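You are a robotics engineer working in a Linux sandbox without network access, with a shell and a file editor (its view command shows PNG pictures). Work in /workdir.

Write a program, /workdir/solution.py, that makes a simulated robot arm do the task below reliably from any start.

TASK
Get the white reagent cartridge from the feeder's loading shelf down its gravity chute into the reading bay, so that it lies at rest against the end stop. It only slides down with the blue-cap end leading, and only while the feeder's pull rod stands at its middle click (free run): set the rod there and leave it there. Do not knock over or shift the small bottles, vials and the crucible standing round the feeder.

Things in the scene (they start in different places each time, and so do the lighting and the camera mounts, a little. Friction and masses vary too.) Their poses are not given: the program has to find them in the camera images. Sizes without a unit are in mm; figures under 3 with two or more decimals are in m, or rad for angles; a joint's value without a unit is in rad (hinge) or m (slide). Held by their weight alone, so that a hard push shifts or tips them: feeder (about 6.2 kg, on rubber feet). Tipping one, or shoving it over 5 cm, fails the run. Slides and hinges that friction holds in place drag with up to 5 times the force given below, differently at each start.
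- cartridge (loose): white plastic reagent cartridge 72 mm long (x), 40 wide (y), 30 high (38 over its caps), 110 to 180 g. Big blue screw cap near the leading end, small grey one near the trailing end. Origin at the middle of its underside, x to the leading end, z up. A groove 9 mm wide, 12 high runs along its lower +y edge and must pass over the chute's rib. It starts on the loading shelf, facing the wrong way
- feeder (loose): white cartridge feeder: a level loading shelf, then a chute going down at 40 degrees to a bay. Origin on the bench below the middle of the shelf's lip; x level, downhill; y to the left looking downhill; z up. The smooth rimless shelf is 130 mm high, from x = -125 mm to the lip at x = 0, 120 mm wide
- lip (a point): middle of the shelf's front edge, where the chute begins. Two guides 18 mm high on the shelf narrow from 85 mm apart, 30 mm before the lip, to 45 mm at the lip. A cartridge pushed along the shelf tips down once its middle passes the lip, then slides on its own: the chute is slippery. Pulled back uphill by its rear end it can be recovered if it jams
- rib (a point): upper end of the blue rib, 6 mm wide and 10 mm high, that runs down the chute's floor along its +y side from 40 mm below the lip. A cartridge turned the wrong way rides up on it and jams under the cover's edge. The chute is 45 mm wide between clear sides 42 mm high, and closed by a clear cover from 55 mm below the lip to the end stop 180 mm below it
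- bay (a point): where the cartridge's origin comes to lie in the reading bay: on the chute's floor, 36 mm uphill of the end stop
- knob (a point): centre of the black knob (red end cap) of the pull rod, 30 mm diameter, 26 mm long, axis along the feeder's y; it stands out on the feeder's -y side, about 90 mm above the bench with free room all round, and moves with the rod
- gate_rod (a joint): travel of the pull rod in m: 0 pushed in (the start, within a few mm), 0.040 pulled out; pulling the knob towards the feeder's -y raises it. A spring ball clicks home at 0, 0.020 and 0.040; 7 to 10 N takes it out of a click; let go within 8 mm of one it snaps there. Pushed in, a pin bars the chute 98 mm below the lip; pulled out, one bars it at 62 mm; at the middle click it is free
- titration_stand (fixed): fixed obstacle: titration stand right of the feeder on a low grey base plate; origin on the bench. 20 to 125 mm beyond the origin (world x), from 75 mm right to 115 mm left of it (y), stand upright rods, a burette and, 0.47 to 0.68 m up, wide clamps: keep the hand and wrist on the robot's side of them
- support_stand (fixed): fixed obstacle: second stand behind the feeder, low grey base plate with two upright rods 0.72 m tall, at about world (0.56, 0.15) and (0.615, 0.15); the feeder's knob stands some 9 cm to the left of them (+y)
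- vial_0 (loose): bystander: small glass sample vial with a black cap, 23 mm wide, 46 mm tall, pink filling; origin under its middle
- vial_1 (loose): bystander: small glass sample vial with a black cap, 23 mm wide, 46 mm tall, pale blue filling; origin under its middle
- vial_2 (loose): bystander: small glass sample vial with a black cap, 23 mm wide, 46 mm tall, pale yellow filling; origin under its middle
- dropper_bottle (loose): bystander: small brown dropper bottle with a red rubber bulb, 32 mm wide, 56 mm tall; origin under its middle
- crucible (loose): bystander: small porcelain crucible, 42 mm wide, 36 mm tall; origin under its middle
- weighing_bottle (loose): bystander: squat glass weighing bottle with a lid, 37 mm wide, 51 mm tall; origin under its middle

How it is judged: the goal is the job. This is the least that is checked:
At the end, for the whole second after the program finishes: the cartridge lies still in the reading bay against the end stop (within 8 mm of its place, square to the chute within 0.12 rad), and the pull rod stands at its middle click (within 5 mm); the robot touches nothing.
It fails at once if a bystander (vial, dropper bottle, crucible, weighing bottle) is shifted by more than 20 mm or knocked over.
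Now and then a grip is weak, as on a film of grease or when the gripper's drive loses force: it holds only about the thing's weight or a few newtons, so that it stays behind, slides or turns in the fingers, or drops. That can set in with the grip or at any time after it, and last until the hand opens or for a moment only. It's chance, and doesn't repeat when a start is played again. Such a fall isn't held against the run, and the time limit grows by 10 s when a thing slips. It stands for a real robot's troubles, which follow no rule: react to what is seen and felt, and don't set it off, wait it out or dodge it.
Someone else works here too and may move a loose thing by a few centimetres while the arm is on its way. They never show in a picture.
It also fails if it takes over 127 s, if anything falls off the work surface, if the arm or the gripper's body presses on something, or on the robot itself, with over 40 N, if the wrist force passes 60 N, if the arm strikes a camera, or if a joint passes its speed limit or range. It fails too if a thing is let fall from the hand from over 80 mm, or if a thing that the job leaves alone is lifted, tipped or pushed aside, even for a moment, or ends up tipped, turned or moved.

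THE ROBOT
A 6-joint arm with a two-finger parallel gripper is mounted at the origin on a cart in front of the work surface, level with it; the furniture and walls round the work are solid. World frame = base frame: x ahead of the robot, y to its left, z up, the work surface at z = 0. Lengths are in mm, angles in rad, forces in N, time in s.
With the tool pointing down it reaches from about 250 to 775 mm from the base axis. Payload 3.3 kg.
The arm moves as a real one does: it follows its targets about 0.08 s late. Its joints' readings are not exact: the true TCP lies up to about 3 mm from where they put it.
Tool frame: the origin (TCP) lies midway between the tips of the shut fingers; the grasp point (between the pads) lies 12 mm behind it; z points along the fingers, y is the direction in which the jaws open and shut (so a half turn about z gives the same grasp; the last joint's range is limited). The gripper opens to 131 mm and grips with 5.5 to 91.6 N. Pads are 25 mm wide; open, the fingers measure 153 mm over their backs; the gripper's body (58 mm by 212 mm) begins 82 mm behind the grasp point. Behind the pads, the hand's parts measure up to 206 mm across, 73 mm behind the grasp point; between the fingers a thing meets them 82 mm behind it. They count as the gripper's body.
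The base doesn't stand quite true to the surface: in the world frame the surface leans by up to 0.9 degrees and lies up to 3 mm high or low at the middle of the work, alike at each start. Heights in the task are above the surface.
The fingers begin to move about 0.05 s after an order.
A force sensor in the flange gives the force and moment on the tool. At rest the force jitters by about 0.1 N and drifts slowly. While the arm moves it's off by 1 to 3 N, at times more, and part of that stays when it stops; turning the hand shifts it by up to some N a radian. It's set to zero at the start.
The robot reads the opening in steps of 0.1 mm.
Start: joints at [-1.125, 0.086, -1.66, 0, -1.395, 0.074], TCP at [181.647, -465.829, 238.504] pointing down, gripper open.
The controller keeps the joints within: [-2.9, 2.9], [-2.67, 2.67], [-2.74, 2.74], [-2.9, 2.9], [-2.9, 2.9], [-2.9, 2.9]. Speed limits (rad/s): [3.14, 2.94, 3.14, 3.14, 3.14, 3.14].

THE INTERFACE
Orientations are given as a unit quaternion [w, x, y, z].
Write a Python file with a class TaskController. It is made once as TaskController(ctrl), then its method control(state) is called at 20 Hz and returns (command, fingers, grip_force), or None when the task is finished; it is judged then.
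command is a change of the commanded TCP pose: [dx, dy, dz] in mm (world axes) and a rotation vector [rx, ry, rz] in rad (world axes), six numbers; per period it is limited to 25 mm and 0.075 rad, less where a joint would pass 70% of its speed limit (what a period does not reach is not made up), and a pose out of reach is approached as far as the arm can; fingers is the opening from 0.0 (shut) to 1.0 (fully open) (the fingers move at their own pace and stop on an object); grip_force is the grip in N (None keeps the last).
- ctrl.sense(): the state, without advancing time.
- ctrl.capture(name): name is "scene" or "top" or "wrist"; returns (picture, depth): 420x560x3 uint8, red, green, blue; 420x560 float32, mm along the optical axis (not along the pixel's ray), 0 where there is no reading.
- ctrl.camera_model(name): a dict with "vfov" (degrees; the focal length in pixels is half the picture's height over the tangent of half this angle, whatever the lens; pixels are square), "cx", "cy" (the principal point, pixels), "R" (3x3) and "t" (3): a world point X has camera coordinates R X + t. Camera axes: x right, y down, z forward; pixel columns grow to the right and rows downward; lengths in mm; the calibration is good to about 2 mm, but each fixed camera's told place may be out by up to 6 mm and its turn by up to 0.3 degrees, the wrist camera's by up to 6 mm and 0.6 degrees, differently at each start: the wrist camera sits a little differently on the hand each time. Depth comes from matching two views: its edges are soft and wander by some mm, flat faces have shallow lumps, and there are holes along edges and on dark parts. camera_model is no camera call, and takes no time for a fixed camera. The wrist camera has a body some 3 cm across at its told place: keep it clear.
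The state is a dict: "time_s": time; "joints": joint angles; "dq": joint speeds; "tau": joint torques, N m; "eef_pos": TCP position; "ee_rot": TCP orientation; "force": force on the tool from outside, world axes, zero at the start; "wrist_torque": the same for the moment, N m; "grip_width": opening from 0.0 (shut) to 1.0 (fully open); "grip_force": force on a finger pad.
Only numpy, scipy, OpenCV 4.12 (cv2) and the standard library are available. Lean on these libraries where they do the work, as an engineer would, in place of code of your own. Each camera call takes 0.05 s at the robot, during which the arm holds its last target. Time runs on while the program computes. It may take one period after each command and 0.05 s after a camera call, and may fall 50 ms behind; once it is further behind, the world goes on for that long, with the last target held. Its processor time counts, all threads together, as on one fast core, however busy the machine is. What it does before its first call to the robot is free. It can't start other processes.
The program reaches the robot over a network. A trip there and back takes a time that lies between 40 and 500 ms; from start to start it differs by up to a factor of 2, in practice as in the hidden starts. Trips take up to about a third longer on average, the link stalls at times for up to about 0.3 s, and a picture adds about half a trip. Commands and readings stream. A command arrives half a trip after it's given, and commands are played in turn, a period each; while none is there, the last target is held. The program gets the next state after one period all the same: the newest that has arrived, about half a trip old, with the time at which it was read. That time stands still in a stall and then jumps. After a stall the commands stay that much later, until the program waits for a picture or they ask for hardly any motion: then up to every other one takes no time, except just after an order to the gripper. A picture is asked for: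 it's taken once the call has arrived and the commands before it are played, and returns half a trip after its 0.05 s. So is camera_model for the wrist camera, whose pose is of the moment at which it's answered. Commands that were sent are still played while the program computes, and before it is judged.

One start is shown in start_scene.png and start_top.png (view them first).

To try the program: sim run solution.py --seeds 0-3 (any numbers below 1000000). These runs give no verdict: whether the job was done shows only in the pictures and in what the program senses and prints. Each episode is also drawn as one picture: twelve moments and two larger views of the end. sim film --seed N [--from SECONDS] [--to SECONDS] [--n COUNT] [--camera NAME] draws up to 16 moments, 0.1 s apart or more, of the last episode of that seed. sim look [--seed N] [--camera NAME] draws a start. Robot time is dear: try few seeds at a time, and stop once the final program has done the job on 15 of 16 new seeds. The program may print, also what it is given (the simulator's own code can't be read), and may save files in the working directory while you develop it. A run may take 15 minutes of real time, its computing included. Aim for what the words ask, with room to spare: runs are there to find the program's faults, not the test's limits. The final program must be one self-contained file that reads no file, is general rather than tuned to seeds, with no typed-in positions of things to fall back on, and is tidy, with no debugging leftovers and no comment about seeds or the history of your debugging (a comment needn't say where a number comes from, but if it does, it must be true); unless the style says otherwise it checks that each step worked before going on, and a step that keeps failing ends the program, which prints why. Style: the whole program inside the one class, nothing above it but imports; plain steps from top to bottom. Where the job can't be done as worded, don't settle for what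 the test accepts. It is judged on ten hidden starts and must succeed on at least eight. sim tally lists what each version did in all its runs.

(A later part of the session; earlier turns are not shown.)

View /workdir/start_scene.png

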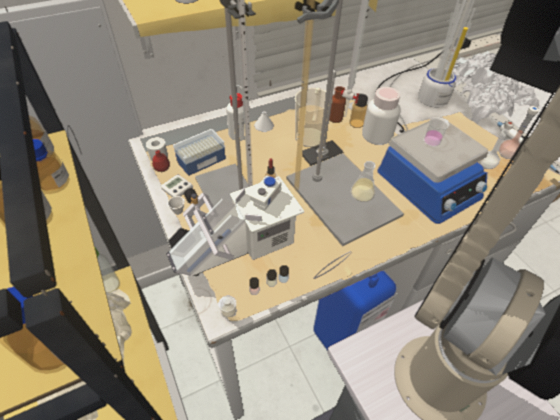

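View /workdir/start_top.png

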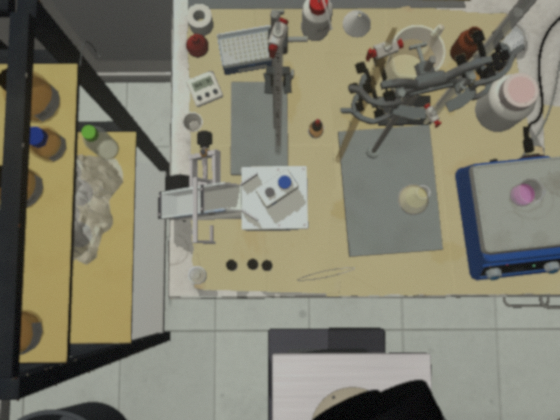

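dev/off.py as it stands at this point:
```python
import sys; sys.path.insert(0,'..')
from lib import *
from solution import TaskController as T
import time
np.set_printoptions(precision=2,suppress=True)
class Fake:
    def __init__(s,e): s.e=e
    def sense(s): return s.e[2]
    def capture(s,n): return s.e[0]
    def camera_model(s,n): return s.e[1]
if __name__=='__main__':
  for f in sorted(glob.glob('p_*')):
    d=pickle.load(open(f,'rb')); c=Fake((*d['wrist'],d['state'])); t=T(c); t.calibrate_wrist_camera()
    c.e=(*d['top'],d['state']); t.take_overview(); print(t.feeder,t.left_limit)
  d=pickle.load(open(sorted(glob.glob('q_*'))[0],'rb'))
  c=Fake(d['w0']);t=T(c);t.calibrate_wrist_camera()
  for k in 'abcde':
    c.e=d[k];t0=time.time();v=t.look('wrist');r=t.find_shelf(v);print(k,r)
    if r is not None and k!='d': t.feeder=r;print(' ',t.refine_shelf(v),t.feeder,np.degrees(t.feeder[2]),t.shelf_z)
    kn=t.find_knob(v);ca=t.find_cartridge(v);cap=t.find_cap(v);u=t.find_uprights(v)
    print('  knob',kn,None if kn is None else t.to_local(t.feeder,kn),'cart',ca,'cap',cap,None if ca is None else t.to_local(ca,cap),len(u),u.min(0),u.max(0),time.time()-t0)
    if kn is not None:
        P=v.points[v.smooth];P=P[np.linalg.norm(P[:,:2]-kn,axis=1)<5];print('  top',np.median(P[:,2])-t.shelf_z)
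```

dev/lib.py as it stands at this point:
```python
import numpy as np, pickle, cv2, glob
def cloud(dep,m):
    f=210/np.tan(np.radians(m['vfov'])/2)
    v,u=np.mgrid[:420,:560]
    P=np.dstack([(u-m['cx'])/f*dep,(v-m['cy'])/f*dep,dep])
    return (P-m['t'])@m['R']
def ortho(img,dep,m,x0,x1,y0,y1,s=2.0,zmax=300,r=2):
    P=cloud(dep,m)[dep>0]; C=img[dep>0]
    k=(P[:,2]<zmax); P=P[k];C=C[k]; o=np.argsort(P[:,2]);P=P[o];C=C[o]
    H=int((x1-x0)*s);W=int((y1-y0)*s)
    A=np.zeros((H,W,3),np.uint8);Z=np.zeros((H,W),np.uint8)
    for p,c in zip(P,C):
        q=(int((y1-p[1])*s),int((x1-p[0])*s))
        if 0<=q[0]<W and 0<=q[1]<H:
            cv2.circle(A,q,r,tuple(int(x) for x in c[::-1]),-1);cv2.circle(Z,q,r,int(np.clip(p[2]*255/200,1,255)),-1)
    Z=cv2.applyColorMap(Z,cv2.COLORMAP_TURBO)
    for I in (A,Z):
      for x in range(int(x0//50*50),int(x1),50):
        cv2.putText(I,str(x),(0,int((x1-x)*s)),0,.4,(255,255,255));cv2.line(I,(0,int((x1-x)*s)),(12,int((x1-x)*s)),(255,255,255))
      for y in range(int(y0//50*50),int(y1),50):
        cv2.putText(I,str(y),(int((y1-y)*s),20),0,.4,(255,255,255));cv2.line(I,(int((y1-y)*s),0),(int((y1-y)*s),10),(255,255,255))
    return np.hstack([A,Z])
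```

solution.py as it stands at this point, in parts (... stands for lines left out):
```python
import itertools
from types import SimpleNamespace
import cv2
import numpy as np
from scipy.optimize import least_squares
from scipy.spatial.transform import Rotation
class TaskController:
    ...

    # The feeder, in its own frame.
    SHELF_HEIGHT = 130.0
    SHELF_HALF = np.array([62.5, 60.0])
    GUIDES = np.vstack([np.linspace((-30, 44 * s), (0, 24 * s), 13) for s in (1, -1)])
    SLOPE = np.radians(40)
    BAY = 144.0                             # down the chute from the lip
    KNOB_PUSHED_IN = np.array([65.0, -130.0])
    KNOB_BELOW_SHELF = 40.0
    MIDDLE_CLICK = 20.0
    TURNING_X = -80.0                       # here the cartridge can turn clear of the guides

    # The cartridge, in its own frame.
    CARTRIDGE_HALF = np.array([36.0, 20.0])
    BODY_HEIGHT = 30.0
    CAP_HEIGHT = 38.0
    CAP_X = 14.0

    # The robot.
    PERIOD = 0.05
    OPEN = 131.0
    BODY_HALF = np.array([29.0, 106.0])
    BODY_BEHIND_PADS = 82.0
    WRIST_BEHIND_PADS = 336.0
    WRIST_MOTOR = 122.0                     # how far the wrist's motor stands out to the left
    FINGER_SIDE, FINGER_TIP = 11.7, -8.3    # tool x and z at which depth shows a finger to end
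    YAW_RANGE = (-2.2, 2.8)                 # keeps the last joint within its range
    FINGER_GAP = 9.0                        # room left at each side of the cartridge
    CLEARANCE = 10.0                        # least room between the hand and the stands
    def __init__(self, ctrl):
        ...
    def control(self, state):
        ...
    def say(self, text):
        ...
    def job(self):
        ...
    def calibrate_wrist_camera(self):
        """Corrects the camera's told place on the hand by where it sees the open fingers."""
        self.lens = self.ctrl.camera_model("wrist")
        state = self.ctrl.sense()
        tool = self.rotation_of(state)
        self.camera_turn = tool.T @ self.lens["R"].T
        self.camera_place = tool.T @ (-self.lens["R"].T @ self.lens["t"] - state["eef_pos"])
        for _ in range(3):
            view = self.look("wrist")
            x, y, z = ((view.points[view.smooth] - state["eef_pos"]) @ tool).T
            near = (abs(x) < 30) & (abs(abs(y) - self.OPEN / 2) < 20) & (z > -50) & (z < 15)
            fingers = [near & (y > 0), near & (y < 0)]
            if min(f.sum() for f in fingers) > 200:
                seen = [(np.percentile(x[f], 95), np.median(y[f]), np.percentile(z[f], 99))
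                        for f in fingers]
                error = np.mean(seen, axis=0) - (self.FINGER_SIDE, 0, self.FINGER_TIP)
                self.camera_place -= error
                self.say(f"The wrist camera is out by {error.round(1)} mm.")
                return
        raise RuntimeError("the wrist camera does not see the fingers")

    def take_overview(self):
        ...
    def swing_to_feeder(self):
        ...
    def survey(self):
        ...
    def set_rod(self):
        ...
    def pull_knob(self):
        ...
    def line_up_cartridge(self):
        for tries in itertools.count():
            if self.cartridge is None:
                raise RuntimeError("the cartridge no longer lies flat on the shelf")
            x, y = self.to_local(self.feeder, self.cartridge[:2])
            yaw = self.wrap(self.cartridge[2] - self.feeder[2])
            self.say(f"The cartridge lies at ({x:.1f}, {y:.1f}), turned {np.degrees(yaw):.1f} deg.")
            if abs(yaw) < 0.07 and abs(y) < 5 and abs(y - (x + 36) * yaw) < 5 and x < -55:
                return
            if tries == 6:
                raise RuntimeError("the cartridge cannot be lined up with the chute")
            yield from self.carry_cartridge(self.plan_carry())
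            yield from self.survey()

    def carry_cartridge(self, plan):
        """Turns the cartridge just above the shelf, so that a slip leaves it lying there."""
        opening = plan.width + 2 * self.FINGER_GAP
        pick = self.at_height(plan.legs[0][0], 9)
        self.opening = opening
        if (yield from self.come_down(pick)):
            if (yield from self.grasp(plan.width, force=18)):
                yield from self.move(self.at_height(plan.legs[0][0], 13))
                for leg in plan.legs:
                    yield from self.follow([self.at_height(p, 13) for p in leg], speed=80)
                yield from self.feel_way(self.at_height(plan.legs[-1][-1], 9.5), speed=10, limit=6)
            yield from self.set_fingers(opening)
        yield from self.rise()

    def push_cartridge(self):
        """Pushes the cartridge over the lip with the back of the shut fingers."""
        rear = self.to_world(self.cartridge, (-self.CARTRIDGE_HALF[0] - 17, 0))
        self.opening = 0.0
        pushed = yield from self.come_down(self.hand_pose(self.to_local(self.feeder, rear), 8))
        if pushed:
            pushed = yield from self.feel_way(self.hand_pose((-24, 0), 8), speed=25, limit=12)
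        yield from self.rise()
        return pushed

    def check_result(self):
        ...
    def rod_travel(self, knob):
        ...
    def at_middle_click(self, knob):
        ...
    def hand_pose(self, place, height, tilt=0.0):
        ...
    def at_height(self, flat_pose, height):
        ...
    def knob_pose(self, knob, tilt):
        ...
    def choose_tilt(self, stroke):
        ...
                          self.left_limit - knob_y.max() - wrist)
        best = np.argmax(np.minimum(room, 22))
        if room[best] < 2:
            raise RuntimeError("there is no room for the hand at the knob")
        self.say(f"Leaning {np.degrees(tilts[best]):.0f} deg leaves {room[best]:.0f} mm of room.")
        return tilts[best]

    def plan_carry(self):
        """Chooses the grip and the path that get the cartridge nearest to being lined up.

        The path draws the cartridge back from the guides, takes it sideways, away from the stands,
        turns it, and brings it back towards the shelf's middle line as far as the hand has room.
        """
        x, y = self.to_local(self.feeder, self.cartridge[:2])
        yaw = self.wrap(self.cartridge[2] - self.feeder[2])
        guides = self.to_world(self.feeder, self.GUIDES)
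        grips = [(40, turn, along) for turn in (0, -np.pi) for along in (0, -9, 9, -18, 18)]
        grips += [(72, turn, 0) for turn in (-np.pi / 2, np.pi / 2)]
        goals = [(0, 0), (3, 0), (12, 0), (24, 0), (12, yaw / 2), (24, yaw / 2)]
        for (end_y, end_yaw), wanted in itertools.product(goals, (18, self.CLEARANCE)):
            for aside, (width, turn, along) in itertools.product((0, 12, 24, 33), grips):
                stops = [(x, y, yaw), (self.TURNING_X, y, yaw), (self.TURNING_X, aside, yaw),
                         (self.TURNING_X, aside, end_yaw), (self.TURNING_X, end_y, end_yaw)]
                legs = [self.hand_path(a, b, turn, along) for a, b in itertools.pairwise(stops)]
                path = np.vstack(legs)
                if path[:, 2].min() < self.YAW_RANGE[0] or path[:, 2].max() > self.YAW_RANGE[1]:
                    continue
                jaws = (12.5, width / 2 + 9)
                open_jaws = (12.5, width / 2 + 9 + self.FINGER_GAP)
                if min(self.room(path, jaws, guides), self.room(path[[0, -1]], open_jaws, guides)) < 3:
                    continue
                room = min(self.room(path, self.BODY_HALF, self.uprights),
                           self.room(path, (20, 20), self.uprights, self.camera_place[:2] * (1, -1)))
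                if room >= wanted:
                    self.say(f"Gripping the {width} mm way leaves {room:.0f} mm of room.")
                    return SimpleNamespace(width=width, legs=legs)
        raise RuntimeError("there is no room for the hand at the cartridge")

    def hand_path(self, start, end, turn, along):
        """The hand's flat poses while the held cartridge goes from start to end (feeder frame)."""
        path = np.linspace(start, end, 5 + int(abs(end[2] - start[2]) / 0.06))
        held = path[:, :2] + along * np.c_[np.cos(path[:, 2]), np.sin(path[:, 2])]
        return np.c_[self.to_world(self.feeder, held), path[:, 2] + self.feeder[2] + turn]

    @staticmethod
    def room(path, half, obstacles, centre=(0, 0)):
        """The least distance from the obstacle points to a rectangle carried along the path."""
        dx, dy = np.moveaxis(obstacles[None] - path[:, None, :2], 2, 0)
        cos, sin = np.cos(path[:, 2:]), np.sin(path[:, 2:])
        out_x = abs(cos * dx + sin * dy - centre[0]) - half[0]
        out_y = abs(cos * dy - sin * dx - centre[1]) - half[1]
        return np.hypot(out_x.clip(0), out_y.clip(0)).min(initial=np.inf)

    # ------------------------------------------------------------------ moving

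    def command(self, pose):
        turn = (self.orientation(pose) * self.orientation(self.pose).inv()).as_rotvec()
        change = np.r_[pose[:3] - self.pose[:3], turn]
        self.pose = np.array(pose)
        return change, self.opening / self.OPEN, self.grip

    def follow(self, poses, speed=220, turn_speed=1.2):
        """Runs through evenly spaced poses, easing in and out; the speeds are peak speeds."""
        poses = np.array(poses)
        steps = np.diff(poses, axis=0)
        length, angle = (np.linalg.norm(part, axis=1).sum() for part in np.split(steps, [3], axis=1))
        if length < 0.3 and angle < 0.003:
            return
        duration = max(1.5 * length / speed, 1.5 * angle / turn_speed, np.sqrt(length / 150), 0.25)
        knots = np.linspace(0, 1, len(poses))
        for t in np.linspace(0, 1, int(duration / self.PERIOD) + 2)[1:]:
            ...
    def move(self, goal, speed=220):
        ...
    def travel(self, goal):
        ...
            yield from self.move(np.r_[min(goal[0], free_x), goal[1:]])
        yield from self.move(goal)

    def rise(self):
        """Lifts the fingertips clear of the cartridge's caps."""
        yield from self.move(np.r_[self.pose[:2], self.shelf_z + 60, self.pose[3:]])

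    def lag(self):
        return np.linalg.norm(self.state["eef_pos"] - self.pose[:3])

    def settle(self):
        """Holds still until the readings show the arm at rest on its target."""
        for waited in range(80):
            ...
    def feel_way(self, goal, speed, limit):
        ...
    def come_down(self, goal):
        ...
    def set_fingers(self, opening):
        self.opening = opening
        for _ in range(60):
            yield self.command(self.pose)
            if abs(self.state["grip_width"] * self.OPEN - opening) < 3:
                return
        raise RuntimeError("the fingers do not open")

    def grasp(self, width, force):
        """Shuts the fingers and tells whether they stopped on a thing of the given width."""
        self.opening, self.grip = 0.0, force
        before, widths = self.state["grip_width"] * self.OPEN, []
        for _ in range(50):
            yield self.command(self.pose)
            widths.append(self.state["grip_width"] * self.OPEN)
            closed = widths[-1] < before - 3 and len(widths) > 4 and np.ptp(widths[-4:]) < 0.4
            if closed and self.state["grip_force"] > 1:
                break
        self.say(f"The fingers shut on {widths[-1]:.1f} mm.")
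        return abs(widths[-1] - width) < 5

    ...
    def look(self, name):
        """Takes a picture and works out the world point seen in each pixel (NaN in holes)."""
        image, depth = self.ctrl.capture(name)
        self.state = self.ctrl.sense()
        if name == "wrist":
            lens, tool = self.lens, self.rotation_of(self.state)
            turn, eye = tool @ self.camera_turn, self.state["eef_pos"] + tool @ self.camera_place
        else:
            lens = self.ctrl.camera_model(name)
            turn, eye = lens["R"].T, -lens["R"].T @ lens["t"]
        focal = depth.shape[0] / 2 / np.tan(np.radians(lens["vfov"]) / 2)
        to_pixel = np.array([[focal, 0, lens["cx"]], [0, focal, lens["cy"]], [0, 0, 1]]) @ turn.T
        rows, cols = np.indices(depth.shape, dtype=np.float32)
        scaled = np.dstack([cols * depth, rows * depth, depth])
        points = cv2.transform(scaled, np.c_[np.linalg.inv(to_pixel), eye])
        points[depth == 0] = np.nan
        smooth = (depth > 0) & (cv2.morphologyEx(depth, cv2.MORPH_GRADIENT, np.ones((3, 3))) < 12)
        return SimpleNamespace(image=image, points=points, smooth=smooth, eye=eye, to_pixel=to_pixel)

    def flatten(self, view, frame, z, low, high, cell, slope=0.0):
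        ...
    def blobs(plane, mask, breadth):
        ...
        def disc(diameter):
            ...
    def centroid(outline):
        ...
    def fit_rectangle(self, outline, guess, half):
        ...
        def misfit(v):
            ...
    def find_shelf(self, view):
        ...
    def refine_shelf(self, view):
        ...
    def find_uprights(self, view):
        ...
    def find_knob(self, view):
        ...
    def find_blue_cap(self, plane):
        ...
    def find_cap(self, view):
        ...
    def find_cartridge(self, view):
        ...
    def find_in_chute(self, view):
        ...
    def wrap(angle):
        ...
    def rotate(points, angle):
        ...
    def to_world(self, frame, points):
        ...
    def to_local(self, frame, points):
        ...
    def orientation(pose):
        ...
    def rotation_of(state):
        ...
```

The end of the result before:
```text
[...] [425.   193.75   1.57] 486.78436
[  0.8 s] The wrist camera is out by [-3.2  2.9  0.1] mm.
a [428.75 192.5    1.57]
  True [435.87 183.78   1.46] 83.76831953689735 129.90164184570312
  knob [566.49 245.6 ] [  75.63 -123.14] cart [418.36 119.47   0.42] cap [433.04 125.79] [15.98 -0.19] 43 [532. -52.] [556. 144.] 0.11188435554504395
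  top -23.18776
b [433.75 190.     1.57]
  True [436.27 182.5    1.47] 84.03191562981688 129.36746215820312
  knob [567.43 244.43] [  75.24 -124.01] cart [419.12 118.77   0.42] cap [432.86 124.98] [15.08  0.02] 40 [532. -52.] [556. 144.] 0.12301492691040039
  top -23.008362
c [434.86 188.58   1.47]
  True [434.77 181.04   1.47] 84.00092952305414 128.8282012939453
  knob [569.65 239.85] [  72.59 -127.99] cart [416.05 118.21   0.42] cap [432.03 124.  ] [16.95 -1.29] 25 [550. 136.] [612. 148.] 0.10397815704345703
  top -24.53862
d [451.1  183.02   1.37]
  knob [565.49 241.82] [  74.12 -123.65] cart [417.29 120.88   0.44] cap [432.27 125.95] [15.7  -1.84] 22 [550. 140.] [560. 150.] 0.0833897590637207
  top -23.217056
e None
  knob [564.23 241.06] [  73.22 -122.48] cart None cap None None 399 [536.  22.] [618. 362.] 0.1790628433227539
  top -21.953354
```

```bash
cd /workdir; sed -i 's/KNOB_PUSHED_IN = np.array(\[65.0, -130.0\])/KNOB_PUSHED_IN = np.array([74.0, -124.0])/; s/KNOB_BELOW_SHELF = 40.0/KNOB_BELOW_SHELF = 39.0/; s/CAP_X = 14.0/CAP_X = 16.0/' solution.py
cat > dev/mc.py <<'E'
from off import *
import collections
d=pickle.load(open(sorted(glob.glob('q_*'))[0],'rb'))
c=Fake(d['w0']);t=T(c);t.calibrate_wrist_camera()
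a=np.linspace(0,6.28,14);circ=np.c_[np.cos(a),np.sin(a)]
t.uprights=np.vstack([circ*7+[557,143],circ*7+[540,22]]);t.say=lambda s:None
rng=np.random.default_rng(0);C=collections.Counter();tm=0
for i in range(300):
    t.feeder=np.array([rng.uniform(415,447),rng.uniform(175,230),1.57+rng.uniform(-.12,.12)])
    loc=np.array([rng.uniform(-85,-60),rng.uniform(-25,15)]);yaw=-rng.uniform(.45,2.7)
    t.cartridge=np.r_[t.to_world(t.feeder,loc),t.feeder[2]+yaw]
    if t.room(t.cartridge[None],t.CARTRIDGE_HALF,t.to_world(t.feeder,t.GUIDES))<2: continue
    seq=[]
    try:
      for n in range(5):
        t0=time.time();p=t.plan_carry();tm=max(tm,time.time()-t0);s,e=p.legs[0][0],p.legs[-1][-1]
        t.cartridge=np.r_[t.to_world(e,t.to_local(s,t.cartridge[:2])),t.cartridge[2]+e[2]-s[2]];seq.append(p.width)
        x,y=t.to_local(t.feeder,t.cartridge[:2])
        if abs(y)<4 and abs(t.cartridge[2]-t.feeder[2])<.02:break
    except RuntimeError: seq.append('X');print(t.feeder,loc,yaw)
    C[tuple(seq)]+=1
print(C,tm)
E
cat > dev/hook.py <<'E'

import pickle, time, os
_B = TaskController
class TaskController(_B):
    def __init__(s, ctrl):
        s.rec=[]; s.log=[]; s.fn='/workdir/dev/rec/r_%d.pkl'%(time.time()*1000)
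        class W:
            def sense(_): return ctrl.sense()
            def camera_model(_,n):
                m=ctrl.camera_model(n); s.rec.append(('model',n,m)); return m
            def capture(_,n):
                r=ctrl.capture(n); s.rec.append(('pic',n,r,ctrl.sense(),{k:getattr(s,k,None) for k in ('feeder','shelf_z','camera_place','camera_turn','lens','knob','cartridge','uprights','pose')})); return r
        super().__init__(W()); print(s.fn)
    def control(s, st):
        r=super().control(st); s.log.append((st,s.pose.copy(),s.opening))
        if r is None: pickle.dump((s.rec,s.log),open(s.fn,'wb'))
        return r
    def find_knob(s,v):
        k=super().find_knob(v)
        if k is not None: print('     knob',k.round(1),s.to_local(s.feeder,k).round(1),'feeder',s.feeder.round(3),round(s.shelf_z,1),'up',s.uprights.min(0),s.uprights.max(0))
        return k
E
cat > dev/run.sh <<'E'
cd /workdir; mkdir -p dev/rec; cat solution.py dev/hook.py > dev/dbg.py; sim run dev/dbg.py --seeds $1
E
cd dev; python3 mc.py
```

```text
[  0.8 s] The wrist camera is out by [-3.2  2.9  0.1] mm.
[438.94 179.77   1.55] [-75.08 -16.91] -2.5602864944309762
[433.96 186.39   1.6 ] [-84.65 -20.53] -0.8127175884899662
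[440.63 188.42   1.46] [-69.95 -19.14] -0.568837628423549
[436.07 204.23   1.55] [-76.2  -23.38] -2.66167590880241
[446.48 177.6    1.65] [-80.91  -4.24] -2.6059499548285228
[441.89 201.79   1.65] [-80.88 -19.18] -0.9793385138309383
[442.23 198.67   1.53] [-62.61 -21.57] -2.6305017008896447
Counter({(40,): 199, (72,): 57, (40, 72): 32, ('X',): 7, (72, 72): 1, (72, 40): 1}) 0.2798483371734619
```

```bash
cd /workdir; python3 - <<'E'
s=open('solution.py').read()
a=s.index('    def plan_carry'); b=s.index('    def hand_path')
s=s[:a]+'''    def plan_carry(self):
        """Chooses the grip and the path that get the cartridge nearest to being lined up.

        The path draws the cartridge back from the guides, takes it sideways, away from the stands,
        turns it, and brings it back towards the shelf's middle line as far as the hand has room.
        """
        grips = self.possible_grips()
        for (end_y, left_to_turn), wanted in itertools.product(
                [(0, 0), (3, 0), (12, 0), (24, 0), (12, 0.5), (24, 0.5)], (18, self.CLEARANCE)):
            for grip, aside in itertools.product(grips, (0, 12, 24, 33)):
                (x, y, yaw), back = grip.start, self.TURNING_X
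                stops = [(x, y, yaw), (back, y, yaw), (back, aside, yaw),
                         (back, aside, yaw * left_to_turn), (back, end_y, yaw * left_to_turn)]
                legs = [self.hand_path(grip, a, b) for a, b in itertools.pairwise(stops)]
                path = np.vstack(legs)
                room = self.hand_room(path)
                if room >= wanted and self.fingers_fit(path, grip.width) \\
                        and self.fingers_fit(path[-1:], grip.width + 2 * self.FINGER_GAP):
                    self.say(f"Gripping the {grip.width} mm way leaves {room:.0f} mm of room.")
                    return grip, legs
        raise RuntimeError("there is no room for the hand at the cartridge")

    def possible_grips(self):
        """The grips that the hand has room for, the most central ones first.

        A grip may lie off the middle along the cartridge, or beside it: then the shutting jaws
        draw the cartridge over to where the carry starts.
        """
        yaw = self.wrap(self.cartridge[2] - self.feeder[2])
        ways = [(40, 0, 0), (72, 0, 0), (40, -10, 0), (40, 10, 0), (40, -20, 0), (40, 20, 0)]
        ways += [(40, along, beside) for beside in (-12, 12, -24, 24) for along in (0, -9, 9)]
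        ways += [(72, along, 0) for along in (-12, 12)]
        grips = []
        for width, along, beside in ways:
            turns, along, drawn = ((0, -np.pi), along, (0, beside)) if width == 40 else \\
                ((-np.pi / 2, np.pi / 2), 0, (along, 0))
            start = np.r_[self.to_local(self.feeder, self.to_world(self.cartridge, drawn)), yaw]
            if any(drawn) and self.room(start[None], self.CARTRIDGE_HALF, self.GUIDES) < 2:
                continue
            opening = width + 2 * (self.FINGER_GAP + np.linalg.norm(drawn))
            for turn in turns:
                grip = SimpleNamespace(width=width, opening=opening, turn=turn, along=along, start=start)
                pick = self.hand_path(grip, start, start)[:1]
                if self.hand_room(pick) >= self.CLEARANCE and self.fingers_fit(pick, opening):
                    grips.append(grip)
        return grips

    def hand_room(self, path):
        """The least room between the stands and the gripper's body or the camera along a path."""
        if path[:, 2].min() < self.YAW_RANGE[0] or path[:, 2].max() > self.YAW_RANGE[1]:
            return 0.0
        return min(self.room(path, self.BODY_HALF, self.uprights),
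                   self.room(path, (20, 20), self.uprights, self.camera_place[:2] * (1, -1)))

    def fingers_fit(self, path, opening):
        """Whether the fingers stay clear of the guides along a path."""
        return self.room(path, (12.5, opening / 2 + 9), self.to_world(self.feeder, self.GUIDES)) >= 3

'''+s[b:]
s=s.replace('''        ways = [(40, 0, 0), (72, 0, 0), (40, -10, 0), (40, 10, 0), (40, -20, 0), (40, 20, 0)]
        ways += [(40, along, beside) for beside in (-12, 12, -24, 24) for along in (0, -9, 9)]
        ways += [(72, along, 0) for along in (-12, 12)]
        grips = []
        for width, along, beside in ways:
            turns, along, drawn = ((0, -np.pi), along, (0, beside)) if width == 40 else \\
                ((-np.pi / 2, np.pi / 2), 0, (along, 0))
''','''        ways = [(40, 0, (0, 0)), (72, 0, (0, 0))]
        ways += [(40, along, (0, 0)) for along in (-10, 10, -20, 20)]
        ways += [(40, along, (0, d)) for d in (-12, 12, -24, 24) for along in (0, -9, 9)]
        ways += [(72, 0, (d, 0)) for d in (-12, 12)]
        grips = []
        for width, along, drawn in ways:
''').replace("for turn in turns:","for turn in (0, -np.pi) if width == 40 else (-np.pi / 2, np.pi / 2):")
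s=s.replace("def hand_path(self, start, end, turn, along):","def hand_path(self, grip, start, end):").replace("+ along * np.c_","+ grip.along * np.c_").replace("self.feeder[2] + turn]","self.feeder[2] + grip.turn]")
a=s.index('    def carry_cartridge'); b=s.index('    def push_cartridge')
s=s[:a]+'''    def carry_cartridge(self, grip, legs):
        """Turns the cartridge just above the shelf, so that a slip leaves it lying there."""
        self.opening = grip.opening
        if (yield from self.come_down(self.at_height(legs[0][0], 9))):
            if (yield from self.grasp(grip.width, force=18)):
                yield from self.move(self.at_height(legs[0][0], 13))
                for leg in legs:
                    yield from self.follow([self.at_height(p, 13) for p in leg], speed=80)
                yield from self.feel_way(self.at_height(legs[-1][-1], 9.5), speed=15, limit=8)
            yield from self.set_fingers(max(grip.width, self.width()) + 2 * self.FINGER_GAP)
        yield from self.rise()

'''+s[b:]
s=s.replace("self.carry_cartridge(self.plan_carry())","self.carry_cartridge(*self.plan_carry())")
s=s.replace('self.state["grip_width"] * self.OPEN','self.width()')
s=s.replace('''    def lag(self):''','''    def width(self):
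        return self.state["grip_width"] * self.OPEN

    def lag(self):''')
open('solution.py','w').write(s)
E
cd dev; sed -i 's/p=t.plan_carry();/p,legs=t.plan_carry();/; s/s,e=p.legs\[0\]\[0\],p.legs\[-1\]\[-1\]/s,e=legs[0][0],legs[-1][-1];t.cartridge[:2]=t.to_world(t.feeder,p.start[:2])/' mc.py; python3 mc.py; bash run.sh 0-1
```

```text
[  0.8 s] The wrist camera is out by [-3.2  2.9  0.1] mm.
[442.23 198.67   1.53] [-62.61 -21.57] -2.6305017008896447
Counter({(40,): 184, (72,): 83, (40, 72): 29, ('X',): 1}) 0.41666507720947266
seed 0: ran (45.38 s, 0.23 s of it while the program computed)
  peaks (forces smoothed over 0.04 s; joint_speed as a share of its limit): {'wrist_N': 14.52, 'joint_speed': 0.4}
  printed:
    /workdir/dev/rec/r_1799216528780.pkl
    [  0.7 s] The wrist camera is out by [-3.2  3.   0.7] mm.
         knob [565.8 245.2] [  74.5 -123.8] feeder [435.201 183.471   1.47 ] 130.2 up [532.  18.] [554. 148.]
    [  5.2 s] The rod is -0.2 mm out.
    [  5.2 s] Leaning 18 deg leaves 13 mm of room.
         knob [562.9 242.3] [  71.4 -121.2] feeder [435.201 183.471   1.47 ] 130.2 up [532.  18.] [554. 148.]
    [ 10.6 s] The fingers shut on 29.3 mm.
         knob [586.5 242.4] [  74.2 -144.5] feeder [435.194 183.344   1.469] 129.6 up [532. -52.] [554. 146.]
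    [ 16.4 s] The rod is 20.5 mm out.
    [ 16.4 s] The cartridge lies at (-65.4, 11.0), turned -59.9 deg.
    [ 16.4 s] Gripping the 40 mm way leaves 22 mm of room.
    [ 21.1 s] The fingers shut on 39.9 mm.
         knob [586.8 242.7] [  74.3 -143.9] feeder [436.085 183.412   1.469] 130.5 up [532. -52.] [556. 146.]
    [ 29.4 s] The cartridge lies at (-79.3, 0.3), turned 0.0 deg.
         knob [584.8 240.5] [  71.8 -142.1] feeder [436.085 183.412   1.469] 130.5 up [532. -52.] [556. 146.]
         knob [585.1 240.5] [  71.9 -142.5] feeder [436.085 183.412   1.469] 130.5 up [532. -52.] [556. 146.]
         knob [585.7 242.2] [  73.6 -143.9] feeder [435.147 183.516   1.469] 129.5 up [532. -52.] [554. 146.]
    [ 43.8 s] Giving up: the cartridge is neither on the shelf nor in the bay.
seed 1: ran (58.37 s, 0.09 s of it while the program computed)
  peaks (forces smoothed over 0.04 s; joint_speed as a share of its limit): {'wrist_N': 20.25, 'joint_speed': 0.38}
  printed:
    /workdir/dev/rec/r_1799216529012.pkl
    [  1.0 s] The wrist camera is out by [-2.1 -2.8  0.5] mm.
         knob [547.1 300.6] [  73.9 -122.6] feeder [430.789 217.224   1.65 ] 130.6 up [532.  20.] [556. 150.]
    [  6.4 s] The rod is -1.4 mm out.
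    [  6.4 s] Leaning 0 deg leaves 38 mm of room.
         knob [545.  299.7] [  73.1 -120.4] feeder [430.789 217.224   1.65 ] 130.6 up [532.  20.] [556. 150.]
    [ 12.6 s] The fingers shut on 29.3 mm.
         knob [567.3 302. ] [  73.6 -143. ] feeder [430.728 217.117   1.651] 130.2 up [532.  20.] [556. 148.]
    [ 22.6 s] The rod is 19.0 mm out.
    [ 22.6 s] The cartridge lies at (-73.3, -3.6), turned -101.9 deg.
    [ 22.6 s] Gripping the 72 mm way leaves 11 mm of room.
    [ 29.8 s] The fingers shut on 71.8 mm.
         knob [567.4 301.6] [  73.  -143.7] feeder [430.219 217.08    1.653] 130.2 up [532.  20.] [556. 148.]
    [ 39.4 s] The cartridge lies at (-79.2, -1.5), turned 0.4 deg.
         knob [568.  300.3] [  71.7 -144.2] feeder [430.219 217.08    1.653] 130.2 up [532.  20.] [556. 148.]
         knob [567.6 300.5] [  71.9 -143.7] feeder [430.219 217.08    1.653] 130.2 up [532.  20.] [556. 148.]
         knob [567.4 302.1] [  73.9 -142.9] feeder [430.818 217.106   1.65 ] 130.0 up [532.  20.] [556. 148.]
    [ 56.8 s] Giving up: the cartridge is neither on the shelf nor in the bay.
seed 0 drawn, picture: /workdir/pics/film_10_0.png
seed 1 drawn, picture: /workdir/pics/film_10_1.png
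2 run
```

```bash
cd /workdir/dev; cat > sh.py <<'E'
from lib import *
import sys
fs=sys.argv[1:]
rows=[]
for f in fs:
    rec,log=pickle.load(open(f,'rb'))
    T=[r[2][0][:300,:,::-1] for r in rec if r[0]=='pic' and r[1]=='wrist'][-4:-1]
    rows.append(np.hstack(T))
cv2.imwrite('w.png',np.vstack(rows))
E
python3 sh.py rec/*
```

View /workdir/dev/w.png

View /workdir/pics/film_10_0.png

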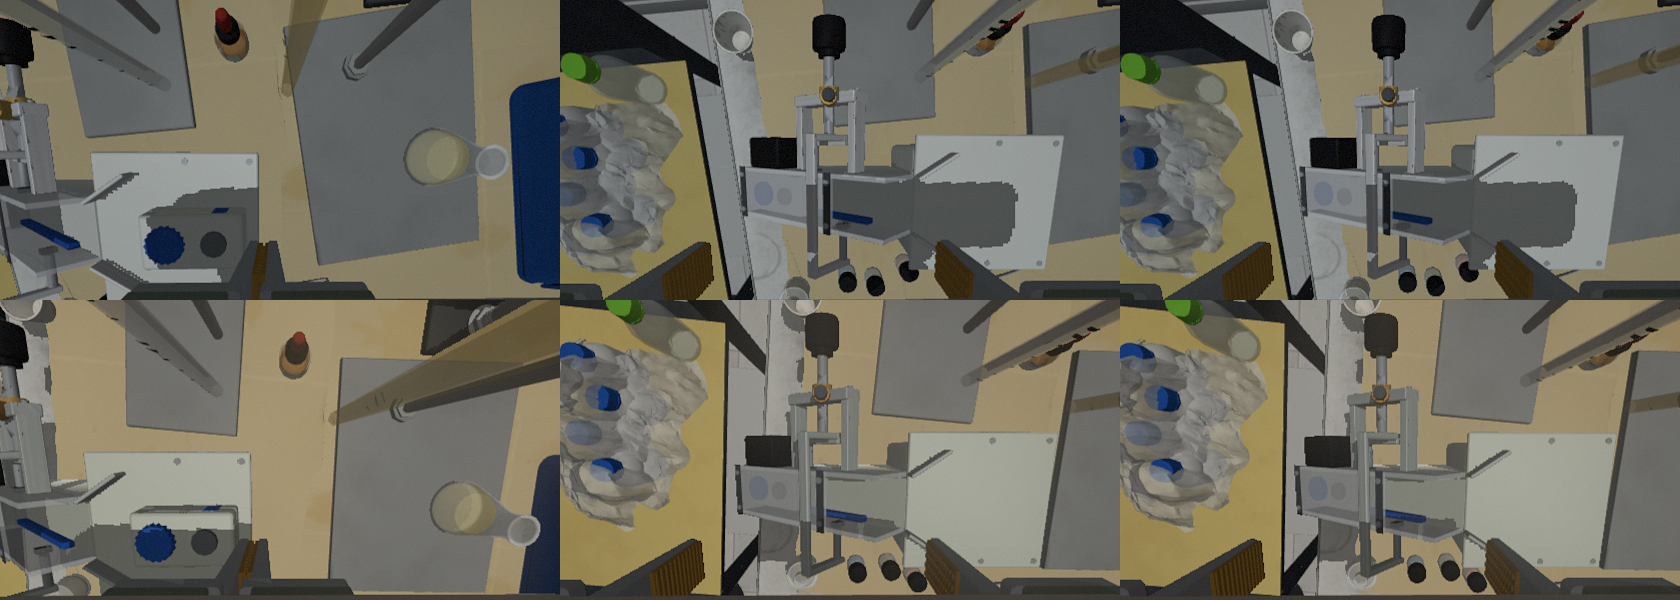

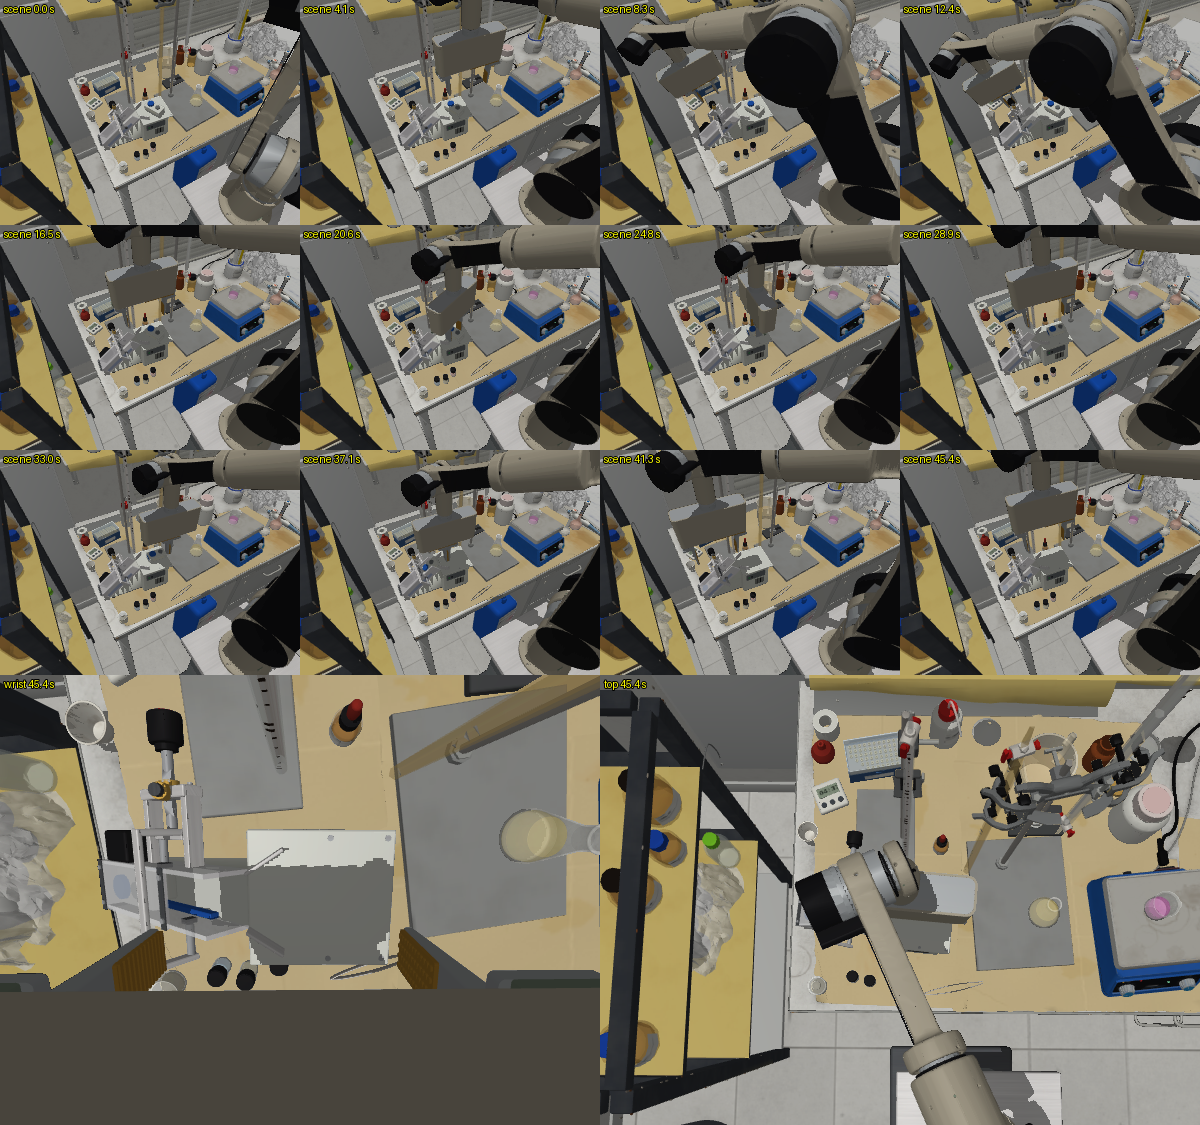

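```bash
cd /workdir/dev; cat > fl.py <<'E'
from lib import *
import sys
fs=sys.argv[1:]
A=np.full((260*len(fs),1800,3),255,np.uint8)
for i,f in enumerate(fs):
    rec,log=pickle.load(open(f,'rb'))
    t=np.array([s['time_s'] for s,_,_ in log]);F=np.array([s['force'] for s,_,_ in log]);z=np.array([s['eef_pos'][2] for s,_,_ in log]);w=np.array([s['grip_width'] for s,_,_ in log])
    k=1780/t[-1];y0=260*i+130
    for g in range(-20,21,10): cv2.line(A,(0,y0-g*5),(1800,y0-g*5),(220,220,220))
    for g in range(0,int(t[-1]),5): cv2.putText(A,str(g),(int(g*k),y0+125),0,.5,(0,0,0))
    for v,c in((F[:,0]*5,(0,0,255)),(F[:,1]*5,(0,160,0)),(F[:,2]*5,(255,0,0)),((z-130)*.8,(0,0,0)),(w*100-120,(200,0,200))):
        cv2.polylines(A,[np.c_[t*k,y0-v].astype(np.int32)],False,c)
cv2.imwrite('o.png',A)
E
python3 fl.py rec/*
cat > bay.py <<'E'
from off import *
def load(r):
    _,n,pic,st,a=r; t=T(Fake((pic,None,st))); t.__dict__.update(a); return t,t.look('wrist')
if __name__=='__main__':
  out=[]
  for f in sorted(glob.glob('rec/*')):
    rec,log=pickle.load(open(f,'rb'))
    t,v=load([r for r in rec if r[0]=='pic'][-2])
    ol=t.to_world(t.feeder,(38*np.sin(t.SLOPE),0));p=t.flatten(v,np.r_[ol,t.feeder[2]],t.shelf_z+38*np.cos(t.SLOPE),(0,-25),(200,25),.25,t.SLOPE)
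    I=p.image.astype(float);b=(I[...,2]-I[...,0])/(I[...,2]+I[...,0]);out.append(np.hstack([p.image[...,::-1],cv2.cvtColor(np.clip(128+b*600,0,255).astype(np.uint8),cv2.COLOR_GRAY2BGR)]))
    print(cv2.blur(b,(20,20))[100,400::24])
  cv2.imwrite('w.png',np.vstack(out))
E
python3 bay.py
```

View /workdir/dev/o.png

View /workdir/dev/w.png

```text
[0.02 0.03 0.03 0.03 0.03 0.03 0.03 0.09 0.09 0.09 0.09 0.09 0.07 0.03
 0.03 0.06 0.05]
[-0.01 -0.01  0.    0.    0.   -0.   -0.    0.05  0.06  0.07  0.06  0.06
  0.04 -0.01 -0.01  0.03  0.02]
```

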